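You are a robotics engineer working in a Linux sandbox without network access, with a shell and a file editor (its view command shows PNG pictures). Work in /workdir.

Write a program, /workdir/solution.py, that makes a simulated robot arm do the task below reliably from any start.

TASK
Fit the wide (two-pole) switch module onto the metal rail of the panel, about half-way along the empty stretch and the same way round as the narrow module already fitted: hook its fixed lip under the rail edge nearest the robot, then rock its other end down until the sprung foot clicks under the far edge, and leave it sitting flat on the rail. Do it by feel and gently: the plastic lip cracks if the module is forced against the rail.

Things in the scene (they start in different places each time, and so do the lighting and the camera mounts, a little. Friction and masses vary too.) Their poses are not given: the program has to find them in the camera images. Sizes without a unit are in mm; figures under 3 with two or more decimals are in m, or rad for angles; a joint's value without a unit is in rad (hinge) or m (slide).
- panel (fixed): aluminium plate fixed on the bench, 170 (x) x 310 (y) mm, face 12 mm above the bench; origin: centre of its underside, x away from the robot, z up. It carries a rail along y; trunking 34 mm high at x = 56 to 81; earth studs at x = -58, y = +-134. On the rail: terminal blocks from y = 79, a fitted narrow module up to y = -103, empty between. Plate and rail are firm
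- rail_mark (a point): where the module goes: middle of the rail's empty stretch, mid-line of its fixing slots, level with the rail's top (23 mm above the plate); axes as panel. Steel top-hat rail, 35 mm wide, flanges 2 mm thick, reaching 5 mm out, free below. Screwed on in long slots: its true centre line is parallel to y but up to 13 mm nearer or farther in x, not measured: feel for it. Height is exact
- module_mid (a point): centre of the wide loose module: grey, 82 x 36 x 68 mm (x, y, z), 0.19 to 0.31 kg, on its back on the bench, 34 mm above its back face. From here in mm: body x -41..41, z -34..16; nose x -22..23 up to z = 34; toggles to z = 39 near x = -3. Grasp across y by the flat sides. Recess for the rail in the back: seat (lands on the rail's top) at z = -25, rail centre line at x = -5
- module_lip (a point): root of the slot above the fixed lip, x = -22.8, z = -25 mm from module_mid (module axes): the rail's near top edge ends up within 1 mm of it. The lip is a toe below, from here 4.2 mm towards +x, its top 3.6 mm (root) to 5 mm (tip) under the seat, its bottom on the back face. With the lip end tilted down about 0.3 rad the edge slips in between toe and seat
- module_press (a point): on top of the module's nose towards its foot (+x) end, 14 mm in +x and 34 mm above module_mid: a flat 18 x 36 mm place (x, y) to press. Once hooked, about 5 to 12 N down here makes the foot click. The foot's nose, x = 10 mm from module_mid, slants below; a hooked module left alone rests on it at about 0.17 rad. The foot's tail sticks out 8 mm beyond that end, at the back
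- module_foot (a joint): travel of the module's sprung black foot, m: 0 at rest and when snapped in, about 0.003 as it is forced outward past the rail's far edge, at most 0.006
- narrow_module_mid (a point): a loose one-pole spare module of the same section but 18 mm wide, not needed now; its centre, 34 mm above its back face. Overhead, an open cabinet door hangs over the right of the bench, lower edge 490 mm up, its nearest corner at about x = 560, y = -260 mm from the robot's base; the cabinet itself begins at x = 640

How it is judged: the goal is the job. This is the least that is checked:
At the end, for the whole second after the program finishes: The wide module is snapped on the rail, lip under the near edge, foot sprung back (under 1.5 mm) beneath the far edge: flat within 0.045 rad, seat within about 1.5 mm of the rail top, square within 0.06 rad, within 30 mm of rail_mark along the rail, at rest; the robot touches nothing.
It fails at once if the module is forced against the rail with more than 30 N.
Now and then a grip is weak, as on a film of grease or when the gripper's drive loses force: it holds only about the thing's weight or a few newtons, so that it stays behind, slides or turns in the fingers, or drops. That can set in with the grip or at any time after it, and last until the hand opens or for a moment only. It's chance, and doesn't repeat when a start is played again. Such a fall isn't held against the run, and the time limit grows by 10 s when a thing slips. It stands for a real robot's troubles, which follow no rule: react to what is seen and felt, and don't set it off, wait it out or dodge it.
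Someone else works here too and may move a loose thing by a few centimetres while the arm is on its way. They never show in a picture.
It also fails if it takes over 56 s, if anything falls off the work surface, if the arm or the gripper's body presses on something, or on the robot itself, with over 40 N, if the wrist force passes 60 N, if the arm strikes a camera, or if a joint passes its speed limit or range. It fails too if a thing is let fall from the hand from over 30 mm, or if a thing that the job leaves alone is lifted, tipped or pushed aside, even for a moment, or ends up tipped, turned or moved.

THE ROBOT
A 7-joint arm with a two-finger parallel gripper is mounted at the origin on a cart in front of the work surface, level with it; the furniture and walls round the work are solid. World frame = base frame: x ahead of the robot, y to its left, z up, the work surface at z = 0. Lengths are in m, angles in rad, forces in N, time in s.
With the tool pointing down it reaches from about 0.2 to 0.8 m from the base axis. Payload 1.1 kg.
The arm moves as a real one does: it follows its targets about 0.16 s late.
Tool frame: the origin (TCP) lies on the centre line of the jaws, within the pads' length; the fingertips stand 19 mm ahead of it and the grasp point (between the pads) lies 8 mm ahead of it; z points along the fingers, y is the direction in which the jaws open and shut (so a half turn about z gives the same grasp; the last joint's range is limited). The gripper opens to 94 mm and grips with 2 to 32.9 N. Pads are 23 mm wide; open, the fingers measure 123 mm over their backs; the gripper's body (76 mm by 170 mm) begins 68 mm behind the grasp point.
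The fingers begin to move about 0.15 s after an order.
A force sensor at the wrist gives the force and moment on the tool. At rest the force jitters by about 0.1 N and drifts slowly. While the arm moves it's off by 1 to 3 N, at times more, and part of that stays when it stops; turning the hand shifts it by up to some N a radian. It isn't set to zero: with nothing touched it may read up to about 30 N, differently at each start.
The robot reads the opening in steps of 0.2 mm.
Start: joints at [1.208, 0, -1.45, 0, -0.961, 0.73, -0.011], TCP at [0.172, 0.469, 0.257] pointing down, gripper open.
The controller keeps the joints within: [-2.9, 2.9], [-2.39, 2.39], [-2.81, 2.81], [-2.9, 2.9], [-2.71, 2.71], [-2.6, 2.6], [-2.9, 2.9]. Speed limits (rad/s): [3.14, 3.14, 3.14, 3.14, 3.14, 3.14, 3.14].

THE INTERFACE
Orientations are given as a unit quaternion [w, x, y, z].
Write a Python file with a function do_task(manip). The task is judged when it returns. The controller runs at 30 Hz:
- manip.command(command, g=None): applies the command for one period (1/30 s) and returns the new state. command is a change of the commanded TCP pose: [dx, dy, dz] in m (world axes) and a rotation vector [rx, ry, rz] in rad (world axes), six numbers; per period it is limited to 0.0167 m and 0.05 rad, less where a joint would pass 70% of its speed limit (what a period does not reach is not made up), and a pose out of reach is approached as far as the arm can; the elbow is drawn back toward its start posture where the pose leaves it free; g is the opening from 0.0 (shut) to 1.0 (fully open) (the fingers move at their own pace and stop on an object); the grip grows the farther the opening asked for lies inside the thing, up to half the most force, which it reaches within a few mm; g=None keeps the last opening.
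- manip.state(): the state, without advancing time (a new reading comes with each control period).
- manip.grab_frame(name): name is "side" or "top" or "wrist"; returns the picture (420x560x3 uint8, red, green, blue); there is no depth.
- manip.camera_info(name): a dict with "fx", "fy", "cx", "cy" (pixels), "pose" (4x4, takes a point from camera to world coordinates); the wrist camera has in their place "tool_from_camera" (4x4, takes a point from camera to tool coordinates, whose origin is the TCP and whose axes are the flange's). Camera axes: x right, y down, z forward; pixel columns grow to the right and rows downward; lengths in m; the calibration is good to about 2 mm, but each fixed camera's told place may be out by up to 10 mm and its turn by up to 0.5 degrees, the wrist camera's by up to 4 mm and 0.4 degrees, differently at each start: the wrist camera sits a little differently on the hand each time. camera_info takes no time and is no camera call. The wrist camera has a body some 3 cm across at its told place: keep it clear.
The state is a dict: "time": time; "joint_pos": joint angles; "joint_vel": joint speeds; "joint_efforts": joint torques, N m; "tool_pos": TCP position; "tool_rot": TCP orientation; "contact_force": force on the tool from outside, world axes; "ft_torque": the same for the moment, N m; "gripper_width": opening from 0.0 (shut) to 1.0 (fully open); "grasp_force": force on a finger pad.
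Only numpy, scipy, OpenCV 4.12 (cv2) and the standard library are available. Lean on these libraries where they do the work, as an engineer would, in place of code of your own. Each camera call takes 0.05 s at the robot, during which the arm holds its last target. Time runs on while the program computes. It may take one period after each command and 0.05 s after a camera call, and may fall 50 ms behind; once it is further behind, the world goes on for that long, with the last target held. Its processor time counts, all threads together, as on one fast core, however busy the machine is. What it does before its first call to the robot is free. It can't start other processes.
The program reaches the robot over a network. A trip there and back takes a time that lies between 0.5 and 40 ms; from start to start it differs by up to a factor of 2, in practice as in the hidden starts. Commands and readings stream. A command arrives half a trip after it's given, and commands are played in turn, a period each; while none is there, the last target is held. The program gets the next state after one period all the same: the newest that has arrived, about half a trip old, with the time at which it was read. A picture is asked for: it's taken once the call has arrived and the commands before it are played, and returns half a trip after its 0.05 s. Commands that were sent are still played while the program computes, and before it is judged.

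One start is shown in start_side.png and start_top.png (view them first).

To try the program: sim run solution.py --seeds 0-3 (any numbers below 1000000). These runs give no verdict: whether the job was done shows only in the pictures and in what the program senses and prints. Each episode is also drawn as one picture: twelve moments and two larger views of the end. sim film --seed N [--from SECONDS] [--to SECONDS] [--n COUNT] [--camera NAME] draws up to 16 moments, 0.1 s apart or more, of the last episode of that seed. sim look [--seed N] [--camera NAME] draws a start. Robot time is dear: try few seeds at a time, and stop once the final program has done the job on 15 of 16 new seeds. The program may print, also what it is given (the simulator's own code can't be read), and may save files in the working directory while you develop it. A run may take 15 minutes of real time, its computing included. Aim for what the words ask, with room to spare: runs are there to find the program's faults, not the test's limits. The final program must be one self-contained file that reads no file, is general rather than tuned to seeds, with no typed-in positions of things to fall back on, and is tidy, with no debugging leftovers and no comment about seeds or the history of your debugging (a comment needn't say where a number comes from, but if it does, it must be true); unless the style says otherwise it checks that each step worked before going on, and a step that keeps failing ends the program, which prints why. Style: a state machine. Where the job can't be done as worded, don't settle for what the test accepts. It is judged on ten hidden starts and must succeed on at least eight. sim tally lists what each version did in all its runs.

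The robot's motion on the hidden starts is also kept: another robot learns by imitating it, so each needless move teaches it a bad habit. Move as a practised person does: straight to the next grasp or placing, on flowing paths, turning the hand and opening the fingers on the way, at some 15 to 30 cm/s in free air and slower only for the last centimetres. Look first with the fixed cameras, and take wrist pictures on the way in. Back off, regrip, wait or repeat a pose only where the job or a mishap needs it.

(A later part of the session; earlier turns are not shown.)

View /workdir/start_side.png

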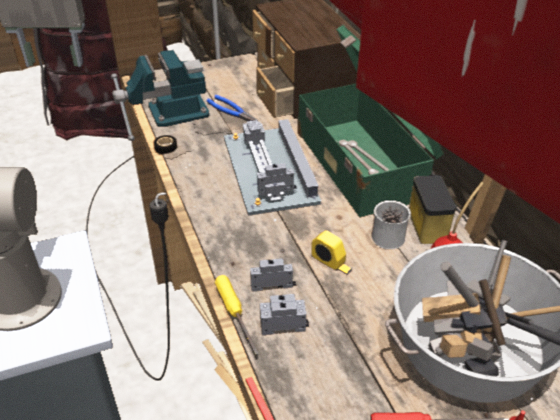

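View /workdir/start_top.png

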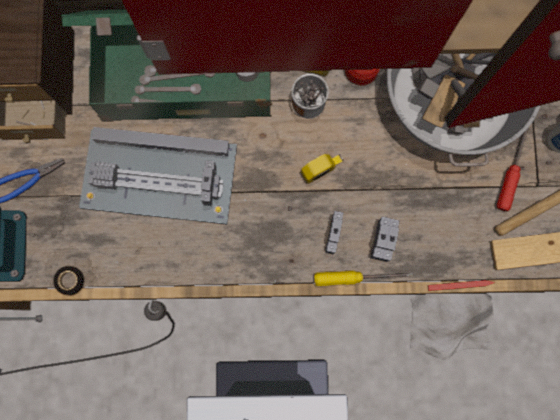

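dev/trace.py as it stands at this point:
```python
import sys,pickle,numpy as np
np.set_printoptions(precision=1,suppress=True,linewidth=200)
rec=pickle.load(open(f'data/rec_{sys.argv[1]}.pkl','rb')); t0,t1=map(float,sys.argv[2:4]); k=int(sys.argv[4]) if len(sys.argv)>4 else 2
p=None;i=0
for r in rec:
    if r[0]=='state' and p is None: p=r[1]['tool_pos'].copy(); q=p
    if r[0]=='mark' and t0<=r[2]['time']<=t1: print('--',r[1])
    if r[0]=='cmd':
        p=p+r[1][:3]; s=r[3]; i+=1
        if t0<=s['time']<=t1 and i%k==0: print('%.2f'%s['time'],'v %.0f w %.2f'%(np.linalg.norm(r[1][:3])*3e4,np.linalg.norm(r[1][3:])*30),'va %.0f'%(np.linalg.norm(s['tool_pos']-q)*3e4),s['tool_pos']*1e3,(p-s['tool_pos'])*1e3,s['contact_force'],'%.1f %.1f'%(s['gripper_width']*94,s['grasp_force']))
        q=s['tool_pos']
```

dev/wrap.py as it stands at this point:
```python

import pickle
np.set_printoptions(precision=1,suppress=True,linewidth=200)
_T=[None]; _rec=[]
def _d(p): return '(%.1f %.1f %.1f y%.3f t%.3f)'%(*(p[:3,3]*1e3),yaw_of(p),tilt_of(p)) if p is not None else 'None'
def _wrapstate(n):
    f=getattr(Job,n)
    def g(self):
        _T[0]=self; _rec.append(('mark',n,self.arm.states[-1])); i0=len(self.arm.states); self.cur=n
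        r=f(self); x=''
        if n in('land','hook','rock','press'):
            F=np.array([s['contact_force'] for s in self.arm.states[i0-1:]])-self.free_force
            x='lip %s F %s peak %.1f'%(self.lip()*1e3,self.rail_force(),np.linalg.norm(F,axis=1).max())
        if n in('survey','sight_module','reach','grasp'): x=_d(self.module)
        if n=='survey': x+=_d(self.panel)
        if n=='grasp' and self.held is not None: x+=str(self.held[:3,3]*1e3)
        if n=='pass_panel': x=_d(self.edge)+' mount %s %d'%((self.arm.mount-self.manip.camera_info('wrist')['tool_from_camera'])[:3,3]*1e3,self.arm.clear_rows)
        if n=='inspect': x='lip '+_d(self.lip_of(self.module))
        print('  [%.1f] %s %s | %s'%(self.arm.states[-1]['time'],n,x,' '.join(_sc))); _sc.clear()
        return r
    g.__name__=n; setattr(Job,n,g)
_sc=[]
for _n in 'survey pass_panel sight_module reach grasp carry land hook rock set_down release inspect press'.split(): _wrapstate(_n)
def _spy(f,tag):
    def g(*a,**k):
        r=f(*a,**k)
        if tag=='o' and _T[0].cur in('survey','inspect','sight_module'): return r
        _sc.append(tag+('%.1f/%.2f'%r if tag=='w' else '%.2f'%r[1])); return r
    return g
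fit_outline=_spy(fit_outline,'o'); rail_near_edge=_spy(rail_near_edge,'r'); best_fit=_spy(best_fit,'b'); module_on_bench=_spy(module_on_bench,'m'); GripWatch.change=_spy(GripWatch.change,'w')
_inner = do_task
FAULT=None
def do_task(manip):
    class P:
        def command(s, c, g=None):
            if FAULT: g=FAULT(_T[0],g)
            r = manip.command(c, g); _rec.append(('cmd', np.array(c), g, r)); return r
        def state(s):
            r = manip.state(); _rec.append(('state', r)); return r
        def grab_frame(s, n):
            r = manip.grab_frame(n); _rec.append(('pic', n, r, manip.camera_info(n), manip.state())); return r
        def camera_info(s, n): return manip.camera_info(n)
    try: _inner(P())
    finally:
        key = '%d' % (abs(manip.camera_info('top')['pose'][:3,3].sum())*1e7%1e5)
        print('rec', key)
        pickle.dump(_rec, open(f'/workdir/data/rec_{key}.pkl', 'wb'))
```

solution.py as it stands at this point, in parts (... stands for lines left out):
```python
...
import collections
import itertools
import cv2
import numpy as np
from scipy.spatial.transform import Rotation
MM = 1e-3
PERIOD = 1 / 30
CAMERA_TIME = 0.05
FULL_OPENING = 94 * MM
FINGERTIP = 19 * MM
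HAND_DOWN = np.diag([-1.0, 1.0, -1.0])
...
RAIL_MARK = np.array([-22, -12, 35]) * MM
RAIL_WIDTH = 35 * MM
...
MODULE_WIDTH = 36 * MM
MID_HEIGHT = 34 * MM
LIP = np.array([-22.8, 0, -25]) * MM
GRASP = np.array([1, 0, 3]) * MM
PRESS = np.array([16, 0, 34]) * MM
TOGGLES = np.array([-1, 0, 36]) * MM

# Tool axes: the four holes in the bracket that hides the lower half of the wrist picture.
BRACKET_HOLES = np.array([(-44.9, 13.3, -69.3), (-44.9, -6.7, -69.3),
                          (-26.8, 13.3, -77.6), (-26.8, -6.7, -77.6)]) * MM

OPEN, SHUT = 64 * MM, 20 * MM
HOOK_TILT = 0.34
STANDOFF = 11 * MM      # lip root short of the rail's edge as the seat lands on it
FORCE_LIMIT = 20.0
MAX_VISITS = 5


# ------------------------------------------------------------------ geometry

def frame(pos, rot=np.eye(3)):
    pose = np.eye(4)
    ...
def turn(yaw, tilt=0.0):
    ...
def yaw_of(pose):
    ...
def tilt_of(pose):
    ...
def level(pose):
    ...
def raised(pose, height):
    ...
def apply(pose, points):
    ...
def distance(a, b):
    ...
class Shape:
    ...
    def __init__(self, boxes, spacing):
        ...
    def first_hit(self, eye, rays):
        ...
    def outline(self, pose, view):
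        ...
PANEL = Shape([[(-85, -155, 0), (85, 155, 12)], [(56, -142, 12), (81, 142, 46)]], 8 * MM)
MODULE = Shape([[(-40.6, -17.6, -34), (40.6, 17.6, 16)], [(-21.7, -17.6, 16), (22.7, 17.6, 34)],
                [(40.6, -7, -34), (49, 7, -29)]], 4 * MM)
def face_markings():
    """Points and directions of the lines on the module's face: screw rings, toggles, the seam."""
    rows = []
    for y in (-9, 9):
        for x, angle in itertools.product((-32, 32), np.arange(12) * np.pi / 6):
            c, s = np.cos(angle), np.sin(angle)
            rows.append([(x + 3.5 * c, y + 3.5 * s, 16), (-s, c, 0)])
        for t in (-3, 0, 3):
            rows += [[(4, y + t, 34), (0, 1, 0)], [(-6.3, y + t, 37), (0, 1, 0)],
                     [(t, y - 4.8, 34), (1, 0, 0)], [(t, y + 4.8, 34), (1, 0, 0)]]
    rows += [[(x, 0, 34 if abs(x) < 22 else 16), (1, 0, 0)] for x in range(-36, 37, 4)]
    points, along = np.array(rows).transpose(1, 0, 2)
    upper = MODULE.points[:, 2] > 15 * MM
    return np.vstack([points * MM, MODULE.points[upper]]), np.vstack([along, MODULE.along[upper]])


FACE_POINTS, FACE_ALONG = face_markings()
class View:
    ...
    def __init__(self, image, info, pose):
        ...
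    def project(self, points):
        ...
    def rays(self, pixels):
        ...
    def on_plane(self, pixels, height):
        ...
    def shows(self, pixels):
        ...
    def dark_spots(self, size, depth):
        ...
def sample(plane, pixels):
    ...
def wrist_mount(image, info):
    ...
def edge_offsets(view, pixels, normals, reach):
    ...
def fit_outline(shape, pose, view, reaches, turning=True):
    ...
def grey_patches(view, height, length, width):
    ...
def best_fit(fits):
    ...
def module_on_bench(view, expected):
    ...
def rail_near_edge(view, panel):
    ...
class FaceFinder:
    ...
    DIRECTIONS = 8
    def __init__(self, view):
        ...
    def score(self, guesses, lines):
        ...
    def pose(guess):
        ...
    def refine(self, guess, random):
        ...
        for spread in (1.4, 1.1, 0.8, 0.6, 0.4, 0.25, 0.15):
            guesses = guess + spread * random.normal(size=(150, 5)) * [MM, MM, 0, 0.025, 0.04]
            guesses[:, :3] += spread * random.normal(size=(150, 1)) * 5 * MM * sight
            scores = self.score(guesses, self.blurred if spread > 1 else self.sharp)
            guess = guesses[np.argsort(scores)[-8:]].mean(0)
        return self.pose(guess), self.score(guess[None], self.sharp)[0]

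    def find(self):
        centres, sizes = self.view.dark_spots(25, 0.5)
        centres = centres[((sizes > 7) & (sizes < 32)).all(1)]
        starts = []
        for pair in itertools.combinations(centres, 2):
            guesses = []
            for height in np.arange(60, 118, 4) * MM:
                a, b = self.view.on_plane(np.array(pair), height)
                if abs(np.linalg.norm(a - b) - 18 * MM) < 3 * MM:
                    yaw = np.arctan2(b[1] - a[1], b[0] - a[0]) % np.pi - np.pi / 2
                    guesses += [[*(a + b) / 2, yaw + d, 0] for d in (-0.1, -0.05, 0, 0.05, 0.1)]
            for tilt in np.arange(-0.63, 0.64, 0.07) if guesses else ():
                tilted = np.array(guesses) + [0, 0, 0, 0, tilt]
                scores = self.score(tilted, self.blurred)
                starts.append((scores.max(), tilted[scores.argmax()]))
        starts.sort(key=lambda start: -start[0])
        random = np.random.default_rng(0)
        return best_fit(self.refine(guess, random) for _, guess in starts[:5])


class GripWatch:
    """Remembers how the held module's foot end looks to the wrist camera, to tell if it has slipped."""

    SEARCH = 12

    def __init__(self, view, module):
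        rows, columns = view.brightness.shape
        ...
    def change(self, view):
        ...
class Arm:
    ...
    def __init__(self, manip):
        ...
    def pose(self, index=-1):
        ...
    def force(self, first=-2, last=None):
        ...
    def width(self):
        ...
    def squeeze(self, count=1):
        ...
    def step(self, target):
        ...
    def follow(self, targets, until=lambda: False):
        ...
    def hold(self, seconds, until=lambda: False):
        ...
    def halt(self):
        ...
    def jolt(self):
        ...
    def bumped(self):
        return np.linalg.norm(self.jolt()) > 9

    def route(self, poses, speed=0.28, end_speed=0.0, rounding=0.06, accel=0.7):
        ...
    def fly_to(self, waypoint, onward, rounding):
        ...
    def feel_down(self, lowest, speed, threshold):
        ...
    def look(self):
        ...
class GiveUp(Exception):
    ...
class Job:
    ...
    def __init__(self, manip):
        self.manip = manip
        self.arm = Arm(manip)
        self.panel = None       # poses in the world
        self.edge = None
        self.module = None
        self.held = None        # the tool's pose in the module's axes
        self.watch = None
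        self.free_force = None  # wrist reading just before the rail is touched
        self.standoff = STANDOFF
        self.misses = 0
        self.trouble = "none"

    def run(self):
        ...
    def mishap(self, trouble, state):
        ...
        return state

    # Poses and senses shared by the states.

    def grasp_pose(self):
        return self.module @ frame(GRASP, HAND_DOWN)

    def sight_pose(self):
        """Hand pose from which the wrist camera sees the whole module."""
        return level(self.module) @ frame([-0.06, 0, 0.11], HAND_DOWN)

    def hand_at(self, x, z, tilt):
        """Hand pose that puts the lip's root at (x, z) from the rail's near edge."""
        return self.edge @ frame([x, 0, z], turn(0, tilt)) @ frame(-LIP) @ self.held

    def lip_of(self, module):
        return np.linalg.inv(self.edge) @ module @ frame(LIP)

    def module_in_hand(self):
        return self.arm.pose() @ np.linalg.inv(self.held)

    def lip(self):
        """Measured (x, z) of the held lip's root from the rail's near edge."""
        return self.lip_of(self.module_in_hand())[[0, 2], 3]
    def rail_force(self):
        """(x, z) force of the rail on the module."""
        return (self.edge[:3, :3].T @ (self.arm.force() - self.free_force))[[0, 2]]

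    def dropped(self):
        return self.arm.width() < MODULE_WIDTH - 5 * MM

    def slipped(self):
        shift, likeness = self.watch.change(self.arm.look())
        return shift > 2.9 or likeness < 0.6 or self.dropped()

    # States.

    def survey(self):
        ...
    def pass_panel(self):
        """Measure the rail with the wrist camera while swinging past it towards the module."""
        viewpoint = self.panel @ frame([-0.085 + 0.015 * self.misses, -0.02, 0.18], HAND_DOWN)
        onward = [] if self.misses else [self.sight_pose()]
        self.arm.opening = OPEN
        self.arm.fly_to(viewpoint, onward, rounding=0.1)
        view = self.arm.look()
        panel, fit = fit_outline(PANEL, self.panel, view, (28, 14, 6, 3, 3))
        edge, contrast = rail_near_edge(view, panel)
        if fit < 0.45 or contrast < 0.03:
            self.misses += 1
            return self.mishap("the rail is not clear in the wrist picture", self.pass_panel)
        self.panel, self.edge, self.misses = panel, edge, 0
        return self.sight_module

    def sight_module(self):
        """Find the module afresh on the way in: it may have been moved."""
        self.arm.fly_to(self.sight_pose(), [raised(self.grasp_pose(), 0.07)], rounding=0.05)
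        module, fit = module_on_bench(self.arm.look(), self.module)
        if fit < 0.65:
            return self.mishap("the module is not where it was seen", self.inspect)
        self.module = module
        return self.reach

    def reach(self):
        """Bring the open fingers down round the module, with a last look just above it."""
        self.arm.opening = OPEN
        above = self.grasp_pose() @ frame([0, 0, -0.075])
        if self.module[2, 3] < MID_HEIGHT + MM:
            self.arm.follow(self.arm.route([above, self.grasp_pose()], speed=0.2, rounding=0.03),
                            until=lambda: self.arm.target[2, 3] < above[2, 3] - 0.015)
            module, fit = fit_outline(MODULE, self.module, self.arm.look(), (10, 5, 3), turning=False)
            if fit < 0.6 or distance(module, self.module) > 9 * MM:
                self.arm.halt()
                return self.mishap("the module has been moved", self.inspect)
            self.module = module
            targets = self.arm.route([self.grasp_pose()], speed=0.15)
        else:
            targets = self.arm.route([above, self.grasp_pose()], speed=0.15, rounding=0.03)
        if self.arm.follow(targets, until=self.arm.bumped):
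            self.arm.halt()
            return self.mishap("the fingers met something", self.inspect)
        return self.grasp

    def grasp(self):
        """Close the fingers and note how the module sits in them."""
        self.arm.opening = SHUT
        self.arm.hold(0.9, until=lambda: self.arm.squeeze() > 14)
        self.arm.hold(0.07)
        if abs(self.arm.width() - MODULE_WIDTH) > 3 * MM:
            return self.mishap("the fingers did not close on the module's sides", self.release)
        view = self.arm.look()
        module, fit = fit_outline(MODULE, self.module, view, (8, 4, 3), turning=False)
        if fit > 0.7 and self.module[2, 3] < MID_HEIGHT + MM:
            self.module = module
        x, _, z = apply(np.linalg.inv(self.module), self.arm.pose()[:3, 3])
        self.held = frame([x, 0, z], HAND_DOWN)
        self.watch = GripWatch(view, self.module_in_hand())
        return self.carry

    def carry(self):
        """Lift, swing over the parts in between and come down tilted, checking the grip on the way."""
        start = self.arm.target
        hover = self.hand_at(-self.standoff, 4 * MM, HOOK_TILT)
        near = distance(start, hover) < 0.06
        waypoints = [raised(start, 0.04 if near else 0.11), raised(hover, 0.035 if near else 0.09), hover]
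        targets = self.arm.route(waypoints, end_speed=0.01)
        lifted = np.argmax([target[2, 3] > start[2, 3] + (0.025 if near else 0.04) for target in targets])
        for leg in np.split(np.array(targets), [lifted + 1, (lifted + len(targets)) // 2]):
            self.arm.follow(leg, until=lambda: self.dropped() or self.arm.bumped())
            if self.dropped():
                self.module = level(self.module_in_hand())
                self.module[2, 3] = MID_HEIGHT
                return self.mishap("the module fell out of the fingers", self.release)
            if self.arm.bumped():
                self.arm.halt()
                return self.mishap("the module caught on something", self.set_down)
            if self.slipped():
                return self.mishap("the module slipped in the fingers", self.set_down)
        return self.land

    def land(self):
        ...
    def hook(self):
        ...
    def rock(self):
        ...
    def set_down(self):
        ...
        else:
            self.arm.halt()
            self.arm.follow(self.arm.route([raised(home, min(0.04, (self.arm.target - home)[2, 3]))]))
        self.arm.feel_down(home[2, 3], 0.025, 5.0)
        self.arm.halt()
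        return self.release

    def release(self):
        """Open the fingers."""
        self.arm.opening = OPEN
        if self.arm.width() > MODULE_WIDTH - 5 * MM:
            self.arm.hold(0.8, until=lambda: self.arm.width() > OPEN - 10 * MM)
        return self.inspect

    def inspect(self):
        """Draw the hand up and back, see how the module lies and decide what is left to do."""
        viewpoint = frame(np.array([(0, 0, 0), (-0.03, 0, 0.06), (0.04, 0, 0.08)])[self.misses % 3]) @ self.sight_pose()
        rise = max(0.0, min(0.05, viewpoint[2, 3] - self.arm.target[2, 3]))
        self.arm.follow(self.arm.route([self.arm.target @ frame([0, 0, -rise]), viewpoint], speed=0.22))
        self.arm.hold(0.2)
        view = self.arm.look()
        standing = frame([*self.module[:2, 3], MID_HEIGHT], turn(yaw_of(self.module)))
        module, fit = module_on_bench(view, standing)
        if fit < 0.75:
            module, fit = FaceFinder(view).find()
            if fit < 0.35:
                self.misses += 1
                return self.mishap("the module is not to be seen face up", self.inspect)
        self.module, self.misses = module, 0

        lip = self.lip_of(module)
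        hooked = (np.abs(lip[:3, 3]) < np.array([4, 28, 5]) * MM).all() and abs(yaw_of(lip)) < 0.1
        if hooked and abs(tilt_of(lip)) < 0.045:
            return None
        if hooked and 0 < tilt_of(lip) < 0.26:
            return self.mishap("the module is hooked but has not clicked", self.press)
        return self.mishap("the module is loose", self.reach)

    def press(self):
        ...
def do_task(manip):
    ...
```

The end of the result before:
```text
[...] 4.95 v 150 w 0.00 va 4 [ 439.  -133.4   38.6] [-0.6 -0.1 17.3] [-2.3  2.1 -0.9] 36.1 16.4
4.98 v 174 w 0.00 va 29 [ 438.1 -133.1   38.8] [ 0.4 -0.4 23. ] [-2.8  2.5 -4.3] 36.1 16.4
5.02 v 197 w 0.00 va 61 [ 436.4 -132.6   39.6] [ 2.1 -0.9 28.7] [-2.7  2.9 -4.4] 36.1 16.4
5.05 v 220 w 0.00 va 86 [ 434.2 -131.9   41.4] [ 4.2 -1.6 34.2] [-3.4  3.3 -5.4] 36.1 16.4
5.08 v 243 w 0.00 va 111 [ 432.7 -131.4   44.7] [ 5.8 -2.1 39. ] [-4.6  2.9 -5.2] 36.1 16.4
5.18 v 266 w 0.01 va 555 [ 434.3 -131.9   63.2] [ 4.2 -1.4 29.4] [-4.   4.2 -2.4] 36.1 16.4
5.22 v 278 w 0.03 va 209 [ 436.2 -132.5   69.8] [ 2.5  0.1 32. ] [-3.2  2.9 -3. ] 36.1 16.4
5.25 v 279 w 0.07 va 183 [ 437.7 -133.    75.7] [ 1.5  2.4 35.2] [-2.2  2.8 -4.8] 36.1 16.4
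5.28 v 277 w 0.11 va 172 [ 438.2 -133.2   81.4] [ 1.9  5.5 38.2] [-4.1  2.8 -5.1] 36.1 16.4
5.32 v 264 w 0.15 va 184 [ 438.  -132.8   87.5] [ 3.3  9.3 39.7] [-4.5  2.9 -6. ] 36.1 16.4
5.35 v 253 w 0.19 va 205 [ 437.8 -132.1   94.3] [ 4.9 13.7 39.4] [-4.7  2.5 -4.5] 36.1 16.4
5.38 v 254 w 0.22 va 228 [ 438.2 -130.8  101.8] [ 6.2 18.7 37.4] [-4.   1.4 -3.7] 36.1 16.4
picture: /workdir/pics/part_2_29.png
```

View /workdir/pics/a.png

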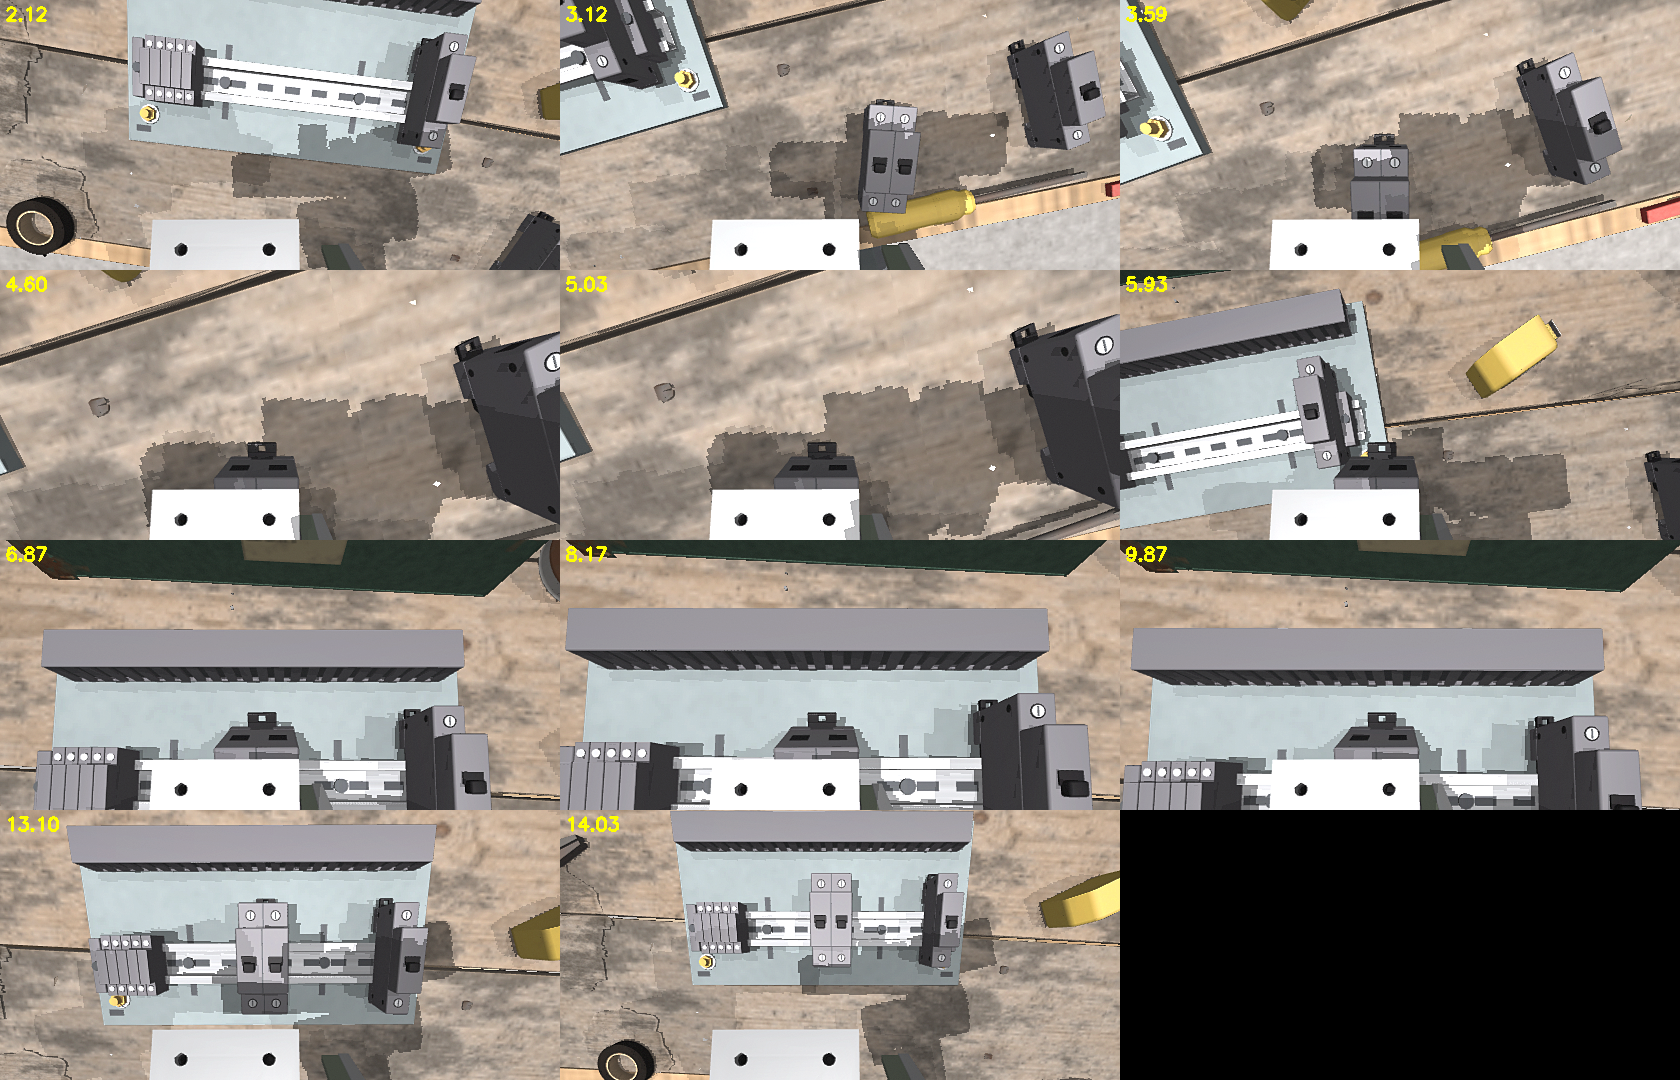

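```bash
cd /workdir; python3 - <<'E'
s=open('solution.py').read()
def rep(a,b):
    global s
    assert s.count(a)==1,a
    s=s.replace(a,b)
def block(a,b,new):
    global s
    i=s.index(a); j=s.index(b,i); s=s[:i]+new+s[j:]
rep("MAX_VISITS = 5","MAX_VISITS = 6")
rep("FORCE_LIMIT = 20.0","FORCE_LIMIT = 19.0\nFIRM_SQUEEZE = 10.0")
rep("        return np.linalg.norm(self.jolt()) > 9","        return np.linalg.norm(self.jolt()) > 10")
block("    def find(self):","class GripWatch",'''    def toggle_pairs(self):
        """Pixel pairs of dark spots that could be the toggles."""
        spots = []
        for depth in (0.9, 0.7, 0.5, 0.35):
            centres, sizes = self.view.dark_spots(25, depth)
            for centre in centres[((sizes > 7) & (sizes < 32)).all(1)]:
                if all(np.linalg.norm(centre - spot) > 3 for spot in spots):
                    spots.append(centre)
        return [np.array(pair) for pair in itertools.combinations(spots, 2) if np.linalg.norm(pair[0] - pair[1]) < 45]

    def find(self, expected):
        starts = []
        expected_pair = self.view.project(apply(expected, TOGGLES + [(0, -9 * MM, 0), (0, 9 * MM, 0)]))
        for pair in [expected_pair, *self.toggle_pairs()]:
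            guesses = []
            for height in np.arange(60, 118, 4) * MM:
                a, b = self.view.on_plane(pair, height)
                if abs(np.linalg.norm(a - b) - 18 * MM) < 3 * MM:
                    yaw = np.arctan2(b[1] - a[1], b[0] - a[0]) % np.pi - np.pi / 2
                    guesses += [[*(a + b) / 2, yaw + d, 0] for d in (-0.1, -0.05, 0, 0.05, 0.1)]
            for tilt in np.arange(-0.63, 0.64, 0.07) if guesses else ():
                tilted = np.array(guesses) + [0, 0, 0, 0, tilt]
                scores = self.score(tilted, self.blurred)
                starts.append((scores.max(), tilted[scores.argmax()]))
        starts.sort(key=lambda start: -start[0])
        random = np.random.default_rng(0)
        return best_fit(self.refine(guess, random) for _, guess in starts[:5])


''')
rep("FaceFinder(view).find()\n            if fit < 0.35:","FaceFinder(view).find(self.module)\n            if fit < 0.45:")
rep("""        self.watch = None
""","""        self.watch = None
        self.rest = None        # hand pose at which a slipping module can be put down
""")
rep("""    def slipped(self):""","""    def fell(self):
        self.module = level(self.module_in_hand())
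        self.module[2, 3] = MID_HEIGHT
        return self.mishap("the module fell out of the fingers", self.release)

    def slipped(self):""")
rep("""    def module_in_hand(self):""","""    def lip_under_rail(self, margin):
        \"\"\"Whether the module, as last seen, has its lip's root within `margin` of the rail's edge.\"\"\"
        x, _, z = self.lip_of(self.module)[:3, 3]
        return abs(x) < margin and abs(z) < 5 * MM

    def module_in_hand(self):""")
rep("""        view = self.arm.look()
        module, fit = fit_outline(MODULE, self.module, view, (8, 4, 3), turning=False)
        if fit > 0.7 and self.module[2, 3] < MID_HEIGHT + MM:""","""        if self.arm.squeeze() < FIRM_SQUEEZE:
            self.release()
            return self.mishap("the grip is weak", self.grasp)
        view = self.arm.look()
        module, fit = fit_outline(MODULE, self.module, view, (8, 4, 3), turning=False)
        if fit > 0.7 and self.module[2, 3] < MID_HEIGHT + MM:""")
rep("        return self.carry\n\n    def carry","        return self.unhook if self.lip_under_rail(9 * MM) else self.lift\n\n    def carry")
block("    def carry(self):","    def release(self):",'''    def lift(self):
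        """Raise the module and check that it comes along. The arm swings a few millimetres towards
        its base as it starts upwards, so the lift begins by leaning the other way."""
        self.rest = self.arm.target
        outward = np.r_[self.rest[:2, 3], 0] / np.linalg.norm(self.rest[:2, 3])
        leaning = frame(7 * MM * outward) @ self.rest
        height = 0.04 if distance(self.rest, self.hover_pose()) < 0.06 else 0.11
        targets = self.arm.route([raised(leaning, 8 * MM), raised(leaning, height), self.hover_pose()], rounding=0.01)
        self.arm.follow(targets, until=lambda: self.arm.bumped() or (self.arm.target - self.rest)[2, 3] > 0.035)
        if self.arm.bumped() or self.slipped() or self.arm.squeeze(3) < FIRM_SQUEEZE:
            self.arm.halt()
            return self.mishap("the module did not lift cleanly", self.set_down)
        return self.carry

    def carry(self):
        """Swing over the parts in between and come down tilted, checking the grip on the way."""
        hover = self.hover_pose()
        if distance(self.rest, hover) < 0.06:
            legs = [self.arm.route([raised(hover, 0.025), hover], speed=0.15, end_speed=0.01)]
        else:
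            summit = frame([*self.arm.target[:2, 3], max(self.rest[2, 3] + 0.11, hover[2, 3] + 0.08)], self.rest[:3, :3])
            targets = self.arm.route([summit, raised(hover, 0.09), hover], end_speed=0.01)
            descent = np.argmax([distance(target, hover) < 0.06 for target in targets])
            legs = np.split(np.array(targets), [descent // 2, descent])
        self.rest = raised(hover, -0.009)
        for leg in legs:
            cut_short = self.arm.follow(leg, until=lambda: self.dropped() or self.arm.bumped())
            if self.dropped():
                return self.fell()
            if cut_short:
                self.arm.halt()
                return self.mishap("the module caught on something", self.set_down)
            if leg is not legs[-1] and self.slipped():
                return self.mishap("the module slipped in the fingers", self.set_down)
        return self.land

    def unhook(self):
        """Draw a module whose lip may be partly under the rail's edge straight back from it."""
        if self.arm.follow(self.arm.route([self.hand_at(-self.standoff, -1 * MM, HOOK_TILT)], speed=0.015),
                           until=self.arm.bumped):
            self.arm.halt()
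            return self.mishap("the module is caught on the rail", self.release)
        self.rest = self.arm.target
        return self.land if abs(self.lip_of(self.module)[1, 3]) < 0.02 else self.lift

    def land(self):
        """Lower the tilted module until its seat rests on the rail's near edge."""
        touched = self.arm.feel_down(self.hand_at(-self.standoff, -13 * MM, HOOK_TILT)[2, 3], 0.009, 2.0)
        self.free_force = self.arm.force(-12, -5)
        height = self.lip()[1]
        self.arm.halt()
        self.module = self.module_in_hand()
        if touched and -8 * MM < height < 3 * MM:
            return self.hook
        if self.slipped():
            return self.mishap("the module slipped as it met the rail", self.release)
        self.standoff += 6 * MM if height > 0 else -6 * MM
        return self.mishap("the seat did not land on the rail's edge", self.lift)

    def hook(self):
        """Slide up along the seat until the rail's edge is felt at the root of the lip."""
        along = np.array([np.cos(HOOK_TILT), np.sin(HOOK_TILT)])
        normal = np.array([-along[1], along[0]])
        spot = self.lip() + [0, 1 * MM]
        for _ in range(round(HOOK_TRAVEL / HOOK_SPEED / PERIOD)):
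            self.arm.step(self.hand_at(*spot, HOOK_TILT))
            force = self.rail_force()
            stopped = -force @ along > 3.5 + 0.4 * abs(force @ normal)
            if stopped or np.linalg.norm(force) > FORCE_LIMIT:
                break
            give = np.clip((force @ normal - 1.0) * 0.7 * MM, -0.004, 0.004)
            spot += (along * HOOK_SPEED + normal * give) * PERIOD
        self.module = self.module_in_hand()
        if not stopped or self.slipped():
            self.arm.halt()
            return self.mishap("the lip found no firm stop", self.release)
        # The stop tells how high the lip really is in the hand: about a millimetre over the rail's top.
        self.held[2, 3] += self.lip()[1] - 1 * MM
        return self.rock

    def rock(self):
        """Turn the module flat about its lip, keeping it pushed home and bearing down for the click."""
        gripping = not self.dropped()
        tilt = tilt_of(self.lip_of(self.arm.target @ np.linalg.inv(self.held)))
        flat_height = self.hand_at(0, 0, 0)[2, 3]
        spot = self.lip() + np.array([1.0, -1.5]) * MM
        for elapsed in np.arange(0, 4, PERIOD):
            force, height = self.rail_force(), self.arm.pose()[2, 3] - flat_height
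            level_hand = tilt_of(self.lip_of(self.module_in_hand())) < 0.015 or not gripping
            seated = level_hand and height < 0.7 * MM and force[1] > 8
            if seated or height < -4 * MM or np.linalg.norm(force) > FORCE_LIMIT:
                break
            bear = np.interp(tilt, [0.15, 0.27], [9, 3]) + np.clip(6 * (elapsed - 1.7), 0, 5)
            tilt = max(0.0, tilt - 0.24 * PERIOD * np.clip((bear + 5 - force[1]) / 3, 0, 1))
            spot += np.clip((force - [-3, bear]) * 0.6 * MM, -0.004, 0.005) * PERIOD
            self.arm.step(self.hand_at(*spot, tilt))
        self.arm.halt()
        self.module = self.module_in_hand()
        return self.release

    def set_down(self):
        """Rest a badly held module on the bench or the rail, whichever is at hand, to take a new grip."""
        if np.linalg.norm((self.arm.target - self.rest)[:2, 3]) > 0.04:
            over = raised(self.rest, 0.13)
            waypoints = [raised(self.arm.target, (over - self.arm.target)[2, 3]), over, raised(self.rest, 0.04)]
        else:
            waypoints = [raised(self.rest, np.clip((self.arm.target - self.rest)[2, 3], 0.005, 0.04))]
        if self.arm.follow(self.arm.route(waypoints, end_speed=0.012), until=self.dropped):
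            return self.fell()
        self.module = self.rest @ np.linalg.inv(self.held)
        self.arm.feel_down(self.rest[2, 3], 0.025 if self.on_bench() else 0.012, 3.5)
        self.arm.halt()
        return self.release

''')
rep("HOOK_TILT = 0.34\n","HOOK_TILT = 0.34\nHOOK_SPEED = 9 * MM\nHOOK_TRAVEL = 25 * MM\n")
rep("""    def hand_at(self""","""    def hover_pose(self):
        return self.hand_at(-self.standoff, 4 * MM, HOOK_TILT)

    def on_bench(self):
        return self.module[2, 3] < MID_HEIGHT + 3 * MM

    def hand_at(self""")
s=s.replace("self.module[2, 3] < MID_HEIGHT + MM","self.on_bench()")
rep("""        hooked = (np.abs(lip[:3, 3]) < np.array([4, 28, 5]) * MM).all() and abs(yaw_of(lip)) < 0.1
        if hooked and abs(tilt_of(lip)) < 0.045:""","""        hooked = self.lip_under_rail(4.5 * MM) and abs(lip[1, 3]) < 28 * MM
        if hooked and tilt_of(lip) < 0.04 and abs(yaw_of(lip)) < 0.06:""")
rep("if hooked and 0 < tilt_of(lip) < 0.26:","if hooked and tilt_of(lip) < 0.24:")
rep("        self.rest = self.arm.target\n        return self.land if","        return self.land if")
open('solution.py','w').write(s)
E
sed -i "s/grasp carry land/grasp lift unhook carry land/" dev/wrap.py
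cat > dev/t6.py <<'E'
import sys,pickle,time,glob; sys.path.insert(0,'.')
from solution import *
np.set_printoptions(precision=1,suppress=True,linewidth=200)
def tool(s): return frame(s['tool_pos'],Rotation.from_quat(s['tool_rot'],scalar_first=True).as_matrix())
for f in sorted(glob.glob('data/rec_*.pkl')):
    rec=pickle.load(open(f,'rb')); M=None; cur=None
    for r in rec:
        if r[0]=='mark': cur=r[1]
        if r[0]=='pic' and r[1]=='wrist':
            if M is None: M,rows=wrist_mount(r[2],r[3])
            if cur in('inspect','sight_module'):
                v=View(r[2][:rows],r[3],tool(r[4])@M); t=time.time(); F=FaceFinder(v); p,sc=F.find(frame([0,0,0.]))
                print(f[9:-4],cur[:5],len(F.toggle_pairs()),'%.2fs %.2f'%(time.time()-t,sc),'' if p is None else (p[:3,3]*1e3,round(float(tilt_of(p)),3)))
E
python3 dev/t6.py
```

```text
20208 sight 5 0.16s 0.77 (array([ 433.8, -242.8,   30.7]), -0.012)
20208 inspe 3 0.12s 0.75 (array([583.8, 168.3,  56.5]), -0.011)
264.206 sight 5 0.19s 0.64 (array([ 470.8, -271. ,   27.6]), 0.004)
264.206 inspe 17 0.32s 0.79 (array([563. , 162.4,  57.6]), 0.001)
31685 sight 1 0.14s 0.61 (array([ 450.1, -299.7,   30.5]), -0.01)
31685 inspe 4 0.12s 0.72 (array([561.5, 171.6,  62.2]), 0.173)
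31685 inspe 5 0.17s 0.73 (array([564.9, 174.4,  57.7]), 0.006)
38205 sight 20 0.22s 0.65 (array([ 452.2, -149.9,   30.4]), 0.006)
38205 inspe 8 0.20s 0.70 (array([555.9, 163.7,  56.8]), 0.358)
38205 inspe 12 0.24s 0.72 (array([556.2, 165.4,  56.6]), 0.354)
38205 inspe 15 0.19s 0.74 (array([589.6, 163.3,  58.3]), -0.001)
46062 sight 14 0.23s 0.68 (array([ 433.3, -135.4,   28.3]), -0.001)
46062 inspe 16 0.24s 0.78 (array([565.5, 151.8,  57.7]), -0.009)
46062 inspe 9 0.13s 0.74 (array([565.9, 151.6,  56.7]), -0.007)
5006 sight 31 0.48s 0.67 (array([ 460.2, -122.8,   27.7]), 0.007)
5006 inspe 8 0.20s 0.69 (array([559.6, 224.6,  61.9]), 0.265)
5006 inspe 11 0.24s 0.73 (array([572.8, 223.9,  57. ]), 0.005)
50651 sight 6 0.14s 0.66 (array([ 485.2, -277.9,   26.1]), 0.02)
50651 inspe 13 0.18s 0.76 (array([583.9, 192.7,  57.5]), -0.008)
58601 sight 17 0.30s 0.53 (array([ 433.9, -146.4,   30.4]), 0.002)
58601 inspe 17 0.25s 0.74 (array([542.6, 184.9,  57.2]), -0.004)
68634 sight 5 0.15s 0.75 (array([ 488.3, -120.4,   30.1]), 0.003)
68634 inspe 23 0.28s 0.72 (array([580.8, 196.3,  57. ]), -0.001)
90513 sight 19 0.28s 0.73 (array([ 453.2, -250.7,   29.8]), 0.002)
90513 inspe 17 0.23s 0.74 (array([544.9, 135.3,  57.4]), -0.003)
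90671 sight 6 0.17s 0.60 (array([ 433.4, -304.7,   29.8]), 0.006)
90671 inspe 28 0.29s 0.73 (array([559.1, 177.8,  58.7]), 0.001)
90859 sight 3 0.13s 0.74 (array([ 452.1, -268.5,   29. ]), 0.003)
90859 inspe 6 0.21s 0.71 (array([548.3, -56.5,  30.9]), 0.008)
90859 inspe 13 0.20s 0.75 (array([574.4, 226.3,  56.9]), -0.01)
95588 sight 9 0.25s 0.51 (array([ 458. , -150.5,   29. ]), -0.002)
95588 inspe 4 0.13s 0.76 (array([579.2, 154.1,  57.7]), -0.007)
99753 sight 9 0.21s 0.71 (array([ 454.8, -247.9,   28.8]), 0.005)
99753 inspe 13 0.18s 0.72 (array([569.9, 215.3,  57.2]), 0.005)
```

```bash
cd /workdir; python3 - <<'E'
s=open('solution.py').read()
def rep(a,b):
    global s
    assert s.count(a)==1,a
    s=s.replace(a,b)
def block(a,b,new):
    global s
    i=s.index(a); j=s.index(b,i); s=s[:i]+new+s[j:]
rep("    return np.vstack([points * MM, MODULE.points[upper]]), np","    apparent_size = np.array([0.987, 0.987, 1])\n    return np.vstack([points * MM, MODULE.points[upper]]) * apparent_size, np")
rep("""        # The stop tells how high the lip really is in the hand: about a millimetre over the rail's top.
        self.held[2, 3] += self.lip()[1] - 1 * MM
""","""        # At the stop the lip's root is level with the rail's top: any excess is creep in the fingers.
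        height = self.lip()[1]
        self.held[2, 3] += height - np.clip(height, -0.5 * MM, 1 * MM)
""")
block("    def sight_module(self):","    def grasp(self):",'''    def sight_module(self):
        """Find the module afresh on the way in, and again just above it: it may have been moved."""
        self.arm.fly_to(self.sight_pose(), [self.above_pose()], rounding=0.05)
        module, fit = module_on_bench(self.arm.look(), self.module)
        if fit < 0.65:
            return self.mishap("the module is not where it was seen", self.inspect)
        self.module = module
        self.arm.follow(self.arm.route([self.above_pose(), self.grasp_pose()], speed=0.2, rounding=0.03),
                        until=lambda: self.arm.target[2, 3] < self.above_pose()[2, 3] - 0.015)
        module, fit = fit_outline(MODULE, self.module, self.arm.look(), (10, 5, 3), turning=False)
        if fit < 0.6 or distance(module, self.module) > 9 * MM:
            self.arm.halt()
            return self.mishap("the module has been moved", self.inspect)
        self.module = module
        return self.reach

    def reach(self):
        """Bring the open fingers down round the module."""
        waypoints = [self.above_pose()] if self.arm.target[2, 3] > self.above_pose()[2, 3] else []
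        targets = self.arm.route([*waypoints, self.grasp_pose()], speed=0.16, rounding=0.03)
        if self.arm.follow(targets, until=self.arm.bumped):
            self.arm.halt()
            return self.mishap("the fingers met something", self.inspect)
        return self.grasp

''')
rep("""    def sight_pose(self""","""    def above_pose(self):
        return self.grasp_pose() @ frame([0, 0, -0.075])

    def sight_pose(self""")
open('solution.py','w').write(s)
E
cat solution.py dev/wrap.py > dev/run.py; sim run dev/run.py --seeds 22,29 > out2.txt; cat out2.txt; sim tally | tail -2; python3 dev/trace.py 46062 4.5 7.2 1
```

```text
seed 22: ran (14.57 s, 0.29 s of it while the program computed)
  peaks (forces smoothed over 0.04 s; joint_speed as a share of its limit): {'wrist_N': 10.68, 'joint_speed': 0.2}
  printed:
      [0.0] survey (435.6 -128.4 34.0 y-0.273 t0.000)(584.1 156.7 0.0 y0.048 t0.000) | b1.00 b0.98
      [2.2] pass_panel (544.6 148.0 35.0 y0.063 t0.000) mount [-1.6  0.8 -1.5] 216 | o0.89 r0.23
      [3.6] sight_module (437.8 -122.7 34.0 y-0.262 t0.000) | m1.00
      [4.1] reach (437.8 -122.7 34.0 y-0.262 t0.000) | 
      [4.6] grasp (438.2 -121.6 34.0 y-0.262 t0.000)[1.6 0.  4.7] | o0.97
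      [5.0] lift  | w0.0/0.98
      [7.0] carry  | w0.0/0.92 w0.0/0.92
      [8.2] land lip [-10.6  -4.1] F [-2.7  5.8] peak 7.1 | 
      [9.9] hook lip [-0.7  1. ] F [-4.8 -0.8] peak 8.5 | w0.0/0.94
      [11.6] rock lip [ 1.  -0.7] F [-6.9 10. ] peak 12.2 | 
      [11.8] release  | 
      [13.0] inspect lip (-0.2 1.8 1.4 y0.000 t-0.006) | b0.00 m0.00 b0.78
    Done: the module is snapped on the rail.
    rec 46062
seed 29: ran (14.55 s, 0.25 s of it while the program computed)
  peaks (forces smoothed over 0.04 s; joint_speed as a share of its limit): {'wrist_N': 13.58, 'joint_speed': 0.28}
  printed:
      [0.0] survey (434.6 -134.2 34.0 y0.075 t0.000)(566.2 191.5 0.0 y-0.072 t0.000) | b0.99 b0.96
      [2.0] pass_panel (523.1 183.3 35.0 y-0.073 t0.000) mount [-2.4  0.8  2.5] 226 | o0.89 r0.19
      [3.7] sight_module (437.2 -133.6 34.0 y0.093 t0.000) | m0.86
      [4.2] reach (437.2 -133.6 34.0 y0.093 t0.000) | 
      [4.7] grasp (436.5 -133.0 34.0 y0.093 t0.000)[2.3 0.  4.6] | o0.95
      [5.1] lift  | w0.0/0.99
      [7.2] carry  | w0.0/0.94 w0.0/0.89
      [8.4] land lip [-10.6  -3.8] F [-2.5  5.2] peak 6.5 | 
      [9.9] hook lip [-1.4  1. ] F [-5.3 -0.6] peak 8.2 | w0.0/0.88
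      [11.6] rock lip [ 0.6 -0.5] F [-6.  14.3] peak 15.7 | 
      [11.9] release  | 
      [13.1] inspect lip (-2.0 2.3 1.0 y0.006 t-0.006) | b0.12 m0.12 b0.73
    Done: the module is snapped on the rail.
    rec 58601
seed 22 drawn, picture: /workdir/pics/film_22_22.png
seed 29 drawn, picture: /workdir/pics/film_22_29.png
2 run
version 9, dev/run.py: 2 runs, on seeds 22,29; peak wrist force 14 N, highest fall 0 mm, largest shift of a thing to be left alone 0 mm
The program as it stands hasn't run.
4.51 v 0 w 0.00 va 1 [ 439.5 -122.7   38.7] [-0.8 -0.3 -1.7] [-1.9 -4.6 -7.4] 35.9 16.4
4.54 v 0 w 0.00 va 0 [ 439.5 -122.7   38.7] [-0.8 -0.3 -1.7] [-2.3 -4.6 -7.3] 35.9 16.4
-- lift
4.65 v 12 w 0.00 va 1 [ 439.6 -122.7   38.7] [-0.5 -0.3 -1.4] [-2.3 -4.6 -7.1] 35.9 16.4
4.68 v 35 w 0.00 va 0 [ 439.6 -122.7   38.7] [ 0.2 -0.5 -0.5] [-2.4 -4.7 -7.2] 35.9 16.4
4.72 v 58 w 0.00 va 0 [ 439.6 -122.7   38.7] [ 1.3 -0.9  1.1] [-2.2 -4.6 -7.4] 35.9 16.4
4.75 v 81 w 0.00 va 1 [ 439.6 -122.7   38.7] [ 2.7 -1.3  3.3] [-2.6 -4.5 -6.6] 35.9 16.4
4.78 v 104 w 0.00 va 1 [ 439.6 -122.7   38.6] [ 4.2 -1.7  6.5] [-3.2 -4.1  0.1] 35.9 16.4
4.82 v 128 w 0.00 va 0 [ 439.6 -122.7   38.6] [ 5.4 -2.  10.6] [-3.3 -4.3  3.1] 35.9 16.4
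4.85 v 151 w 0.00 va 1 [ 439.6 -122.7   38.7] [ 5.9 -2.2 15.5] [-1.  -4.5 -8.7] 35.9 16.4
4.88 v 175 w 0.00 va 13 [ 439.3 -122.6   38.9] [ 6.3 -2.3 21.1] [ -1.9  -4.2 -11.1] 35.9 16.4
4.92 v 197 w 0.00 va 34 [ 439.2 -122.6   40.1] [ 6.3 -2.3 26.5] [ -2.   -3.7 -12.1] 35.9 16.4
4.95 v 221 w 0.00 va 68 [ 439.8 -122.8   42.3] [ 5.7 -2.1 31.7] [ -1.9  -4.3 -11.5] 35.9 16.4
-- carry
5.05 v 232 w 0.00 va 353 [ 441.2 -123.1   54. ] [ 4.4 -1.7 27.7] [ -2.2  -4.7 -11. ] 35.9 16.4
5.08 v 255 w 0.00 va 156 [ 442.4 -123.5   59. ] [ 3.2 -1.4 31.2] [ -1.2  -4.9 -11. ] 35.9 16.4
5.12 v 275 w 0.00 va 150 [ 443.5 -123.8   63.9] [ 2.  -1.  35.5] [ -1.2  -4.4 -11.1] 35.9 16.4
5.15 v 264 w 0.00 va 154 [ 444. -124.   69.] [ 1.5 -0.9 39.2] [ -2.1  -5.3 -11.9] 35.9 16.4
5.18 v 240 w 0.00 va 175 [ 443.9 -124.    74.8] [ 1.6 -0.9 41.4] [ -3.3  -4.4 -12.9] 35.9 16.4
5.22 v 217 w 0.00 va 203 [ 443.8 -123.9   81.5] [ 1.7 -0.9 41.9] [ -2.1  -4.6 -12.5] 35.9 16.4
5.25 v 194 w 0.01 va 230 [ 444.  -124.    89.2] [ 1.7 -0.6 40.7] [ -1.9  -3.9 -11. ] 35.9 16.4
5.28 v 176 w 0.07 va 248 [ 444.5 -124.1   97.4] [ 1.7  1.  38.1] [ -2.3  -4.8 -11.7] 35.9 16.4
5.32 v 174 w 0.14 va 253 [ 445.2 -124.3  105.8] [ 1.9  4.  34.6] [ -2.   -4.1 -12.2] 35.9 16.4
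5.35 v 189 w 0.22 va 246 [ 446.  -124.5  114. ] [ 2.7  8.3 30.9] [ -1.5  -5.4 -10.8] 35.9 16.4
5.38 v 211 w 0.29 va 229 [ 446.9 -124.1  121.6] [ 4.  13.6 27.1] [-1.8 -5.8 -9.6] 35.9 16.4
5.42 v 233 w 0.35 va 209 [ 447.7 -123.2  128.4] [ 5.6 19.3 23.2] [ -2.   -5.  -10.2] 35.9 16.4
5.45 v 256 w 0.40 va 191 [ 448.6 -121.4  134.4] [ 7.5 25.2 19.5] [ -1.9  -5.2 -10. ] 35.9 16.4
5.48 v 271 w 0.43 va 180 [ 449.7 -118.6  139.6] [ 9.5 30.8 15.9] [-1.1 -5.6 -9.6] 35.9 16.4
5.52 v 272 w 0.44 va 181 [ 451.2 -114.8  144. ] [11.2 35.4 12.5] [-2.  -5.2 -9.4] 35.9 16.4
5.55 v 272 w 0.44 va 192 [ 453.  -109.8  147.7] [12.5 39.   9.3] [-0.8 -4.6 -9.6] 35.9 16.4
5.58 v 272 w 0.44 va 207 [ 454.8 -104.   150.8] [13.8 41.6  6.5] [ -2.2  -4.5 -10.3] 35.9 16.4
5.62 v 272 w 0.44 va 228 [457.1 -97.4 153.9] [14.7 43.5  3.8] [ -2.7  -5.  -10. ] 35.9 16.4
5.65 v 272 w 0.44 va 247 [460.2 -90.3 156.8] [14.8 44.9  1.2] [ -2.3  -4.8 -10.6] 35.9 16.4
5.68 v 272 w 0.44 va 261 [463.7 -82.9 159.5] [14.4 46.  -1.2] [-2.8 -5.1 -9.9] 35.9 16.4
5.72 v 272 w 0.44 va 262 [466.8 -74.9 161.5] [14.5 46.5 -2.9] [ -2.2  -5.2 -10.1] 35.9 16.4
5.82 v 272 w 0.44 va 790 [475.7 -50.3 164.1] [ 8.7 30.4 -5.2] [ -1.   -4.4 -10.3] 35.9 16.4
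5.85 v 272 w 0.44 va 209 [477.7 -43.7 164.4] [ 9.8 32.2 -5.2] [ -1.6  -4.4 -10.1] 35.9 16.4
5.88 v 272 w 0.44 va 178 [479.4 -38.  164.6] [11.3 35.  -5. ] [-1.9 -5.  -9.6] 35.9 16.4
5.92 v 272 w 0.44 va 181 [481.3 -32.3 164.7] [12.5 37.8 -4.9] [ -2.7  -5.2 -10.3] 35.9 16.4
5.95 v 272 w 0.44 va 202 [483.6 -25.9 164.9] [13.4 40.  -4.7] [ -1.9  -5.2 -10.8] 35.9 16.4
5.98 v 272 w 0.44 va 226 [486.2 -18.9 165. ] [13.9 41.4 -4.5] [ -2.8  -5.7 -10.4] 35.9 16.4
6.02 v 272 w 0.44 va 247 [489.  -11.1 165.3] [14.3 42.2 -4.5] [ -2.6  -4.1 -10.6] 35.9 16.4
6.05 v 272 w 0.44 va 261 [491.9  -2.9 165.5] [14.5 42.5 -4.4] [ -2.3  -3.9 -10. ] 35.9 16.4
6.08 v 272 w 0.44 va 260 [494.9   5.2 165.8] [14.7 42.8 -4.4] [ -3.1  -4.  -11. ] 35.9 16.4
6.12 v 272 w 0.44 va 260 [497.8  13.3 166.2] [14.9 43.2 -4.4] [ -3.   -4.8 -10.7] 35.9 16.4
6.15 v 272 w 0.44 va 263 [500.9  21.5 166.8] [15.  43.5 -4.7] [ -3.   -4.3 -11.2] 35.9 16.4
6.18 v 272 w 0.44 va 267 [504.   29.8 167.6] [15.  43.7 -5.2] [ -1.9  -4.  -10.7] 35.9 16.4
6.22 v 272 w 0.44 va 271 [507.2  38.2 168.7] [15.  43.8 -6. ] [ -2.5  -4.6 -10.7] 35.9 16.4
6.25 v 272 w 0.44 va 273 [510.4  46.6 169.8] [14.9 43.9 -6.9] [ -1.4  -3.6 -10.4] 35.9 16.4
6.28 v 272 w 0.44 va 271 [513.5  55.1 170.8] [15.  43.9 -7.7] [-2.2 -4.9 -8.5] 35.9 16.4
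6.32 v 272 w 0.44 va 268 [516.3  63.5 171.2] [15.3 44.  -8.8] [-1.8 -5.3 -8.2] 35.9 16.4
6.35 v 272 w 0.43 va 263 [518.9  71.9 171.1] [ 15.8  43.9 -10.5] [-2.8 -5.7 -9.8] 35.9 16.4
6.38 v 263 w 0.40 va 263 [521.4  80.3 170.6] [ 16.1  43.2 -13. ] [ -2.6  -5.3 -11.4] 35.9 16.4
6.42 v 244 w 0.34 va 262 [524.   88.6 169.8] [ 16.   41.5 -16.3] [ -2.8  -4.5 -11.6] 35.9 16.4
6.45 v 235 w 0.28 va 264 [526.7  96.9 168.7] [ 15.4  38.6 -20.5] [ -3.5  -4.4 -10. ] 35.9 16.4
6.48 v 239 w 0.23 va 264 [529.6 105.1 167.3] [ 14.1  35.  -25.4] [ -3.8  -2.8 -10.9] 35.9 16.4
6.58 v 257 w 0.18 va 739 [539.2 127.  161.6] [  5.8  16.6 -27.4] [ -1.4  -3.3 -10.8] 35.9 16.4
6.62 v 271 w 0.13 va 184 [541.6 132.3 159.4] [  4.3  13.8 -33.9] [-1.9 -4.6 -9.6] 35.9 16.4
6.65 v 254 w 0.07 va 155 [543.4 136.2 156.7] [  3.   11.2 -39.5] [-1.9 -4.6 -9.2] 35.9 16.4
6.68 v 232 w 0.03 va 158 [545.2 139.4 152.9] [  1.5   8.6 -43.4] [-2.1 -4.4 -8.2] 35.9 16.4
6.72 v 208 w 0.00 va 184 [546.7 142.1 147.6] [ -0.1   6.  -45. ] [-1.9 -4.  -9. ] 35.9 16.4
6.75 v 185 w 0.00 va 216 [547.8 144.3 140.8] [ -1.1   3.8 -44.4] [-2.2 -4.4 -9.7] 35.9 16.4
6.78 v 161 w 0.00 va 244 [548.1 145.9 132.9] [ -1.4   2.2 -41.8] [-2.5 -5.3 -9.7] 35.9 16.4
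6.82 v 138 w 0.00 va 259 [547.8 147.  124.4] [ -1.1   1.1 -37.9] [ -2.2  -4.9 -10.1] 35.9 16.4
6.85 v 115 w 0.00 va 256 [547.2 147.5 115.8] [ -0.5   0.5 -33.2] [ -2.3  -5.7 -11.9] 35.9 16.4
6.88 v 91 w 0.00 va 241 [546.5 147.8 107.8] [  0.2   0.3 -28.2] [ -2.6  -5.1 -12.2] 35.9 16.4
6.92 v 68 w 0.00 va 216 [545.9 147.9 100.7] [  0.7   0.2 -23.3] [ -1.6  -4.7 -12.3] 35.9 16.4
6.95 v 41 w 0.00 va 185 [545.6 147.9  94.5] [  1.1   0.2 -18.6] [ -0.8  -4.5 -11.4] 35.9 16.4
6.98 v 26 w 0.00 va 153 [545.5 147.8  89.4] [  1.2   0.2 -14.3] [ -1.1  -4.6 -11.7] 35.9 16.4
-- land
7.02 v 9 w 0.00 va 124 [545.5 147.8  85.3] [  1.2   0.2 -10.5] [ -1.3  -4.7 -12.3] 35.9 16.4
7.05 v 9 w 0.00 va 95 [545.5 147.9  82.1] [ 1.1  0.2 -7.6] [ -2.   -4.9 -12.1] 35.9 16.4
7.08 v 9 w 0.00 va 69 [545.7 147.9  79.8] [ 0.9  0.2 -5.6] [ -2.2  -5.2 -11.8] 35.9 16.4
7.12 v 9 w 0.00 va 48 [545.9 148.   78.2] [ 0.7  0.1 -4.3] [ -2.   -5.  -10.7] 35.9 16.4
7.15 v 9 w 0.00 va 31 [546.2 148.   77.2] [ 0.4  0.  -3.6] [ -2.1  -4.8 -10.4] 35.9 16.4
7.18 v 9 w 0.00 va 20 [546.5 148.1  76.6] [ 0.2 -0.1 -3.3] [ -1.8  -4.5 -10.7] 35.9 16.4
```

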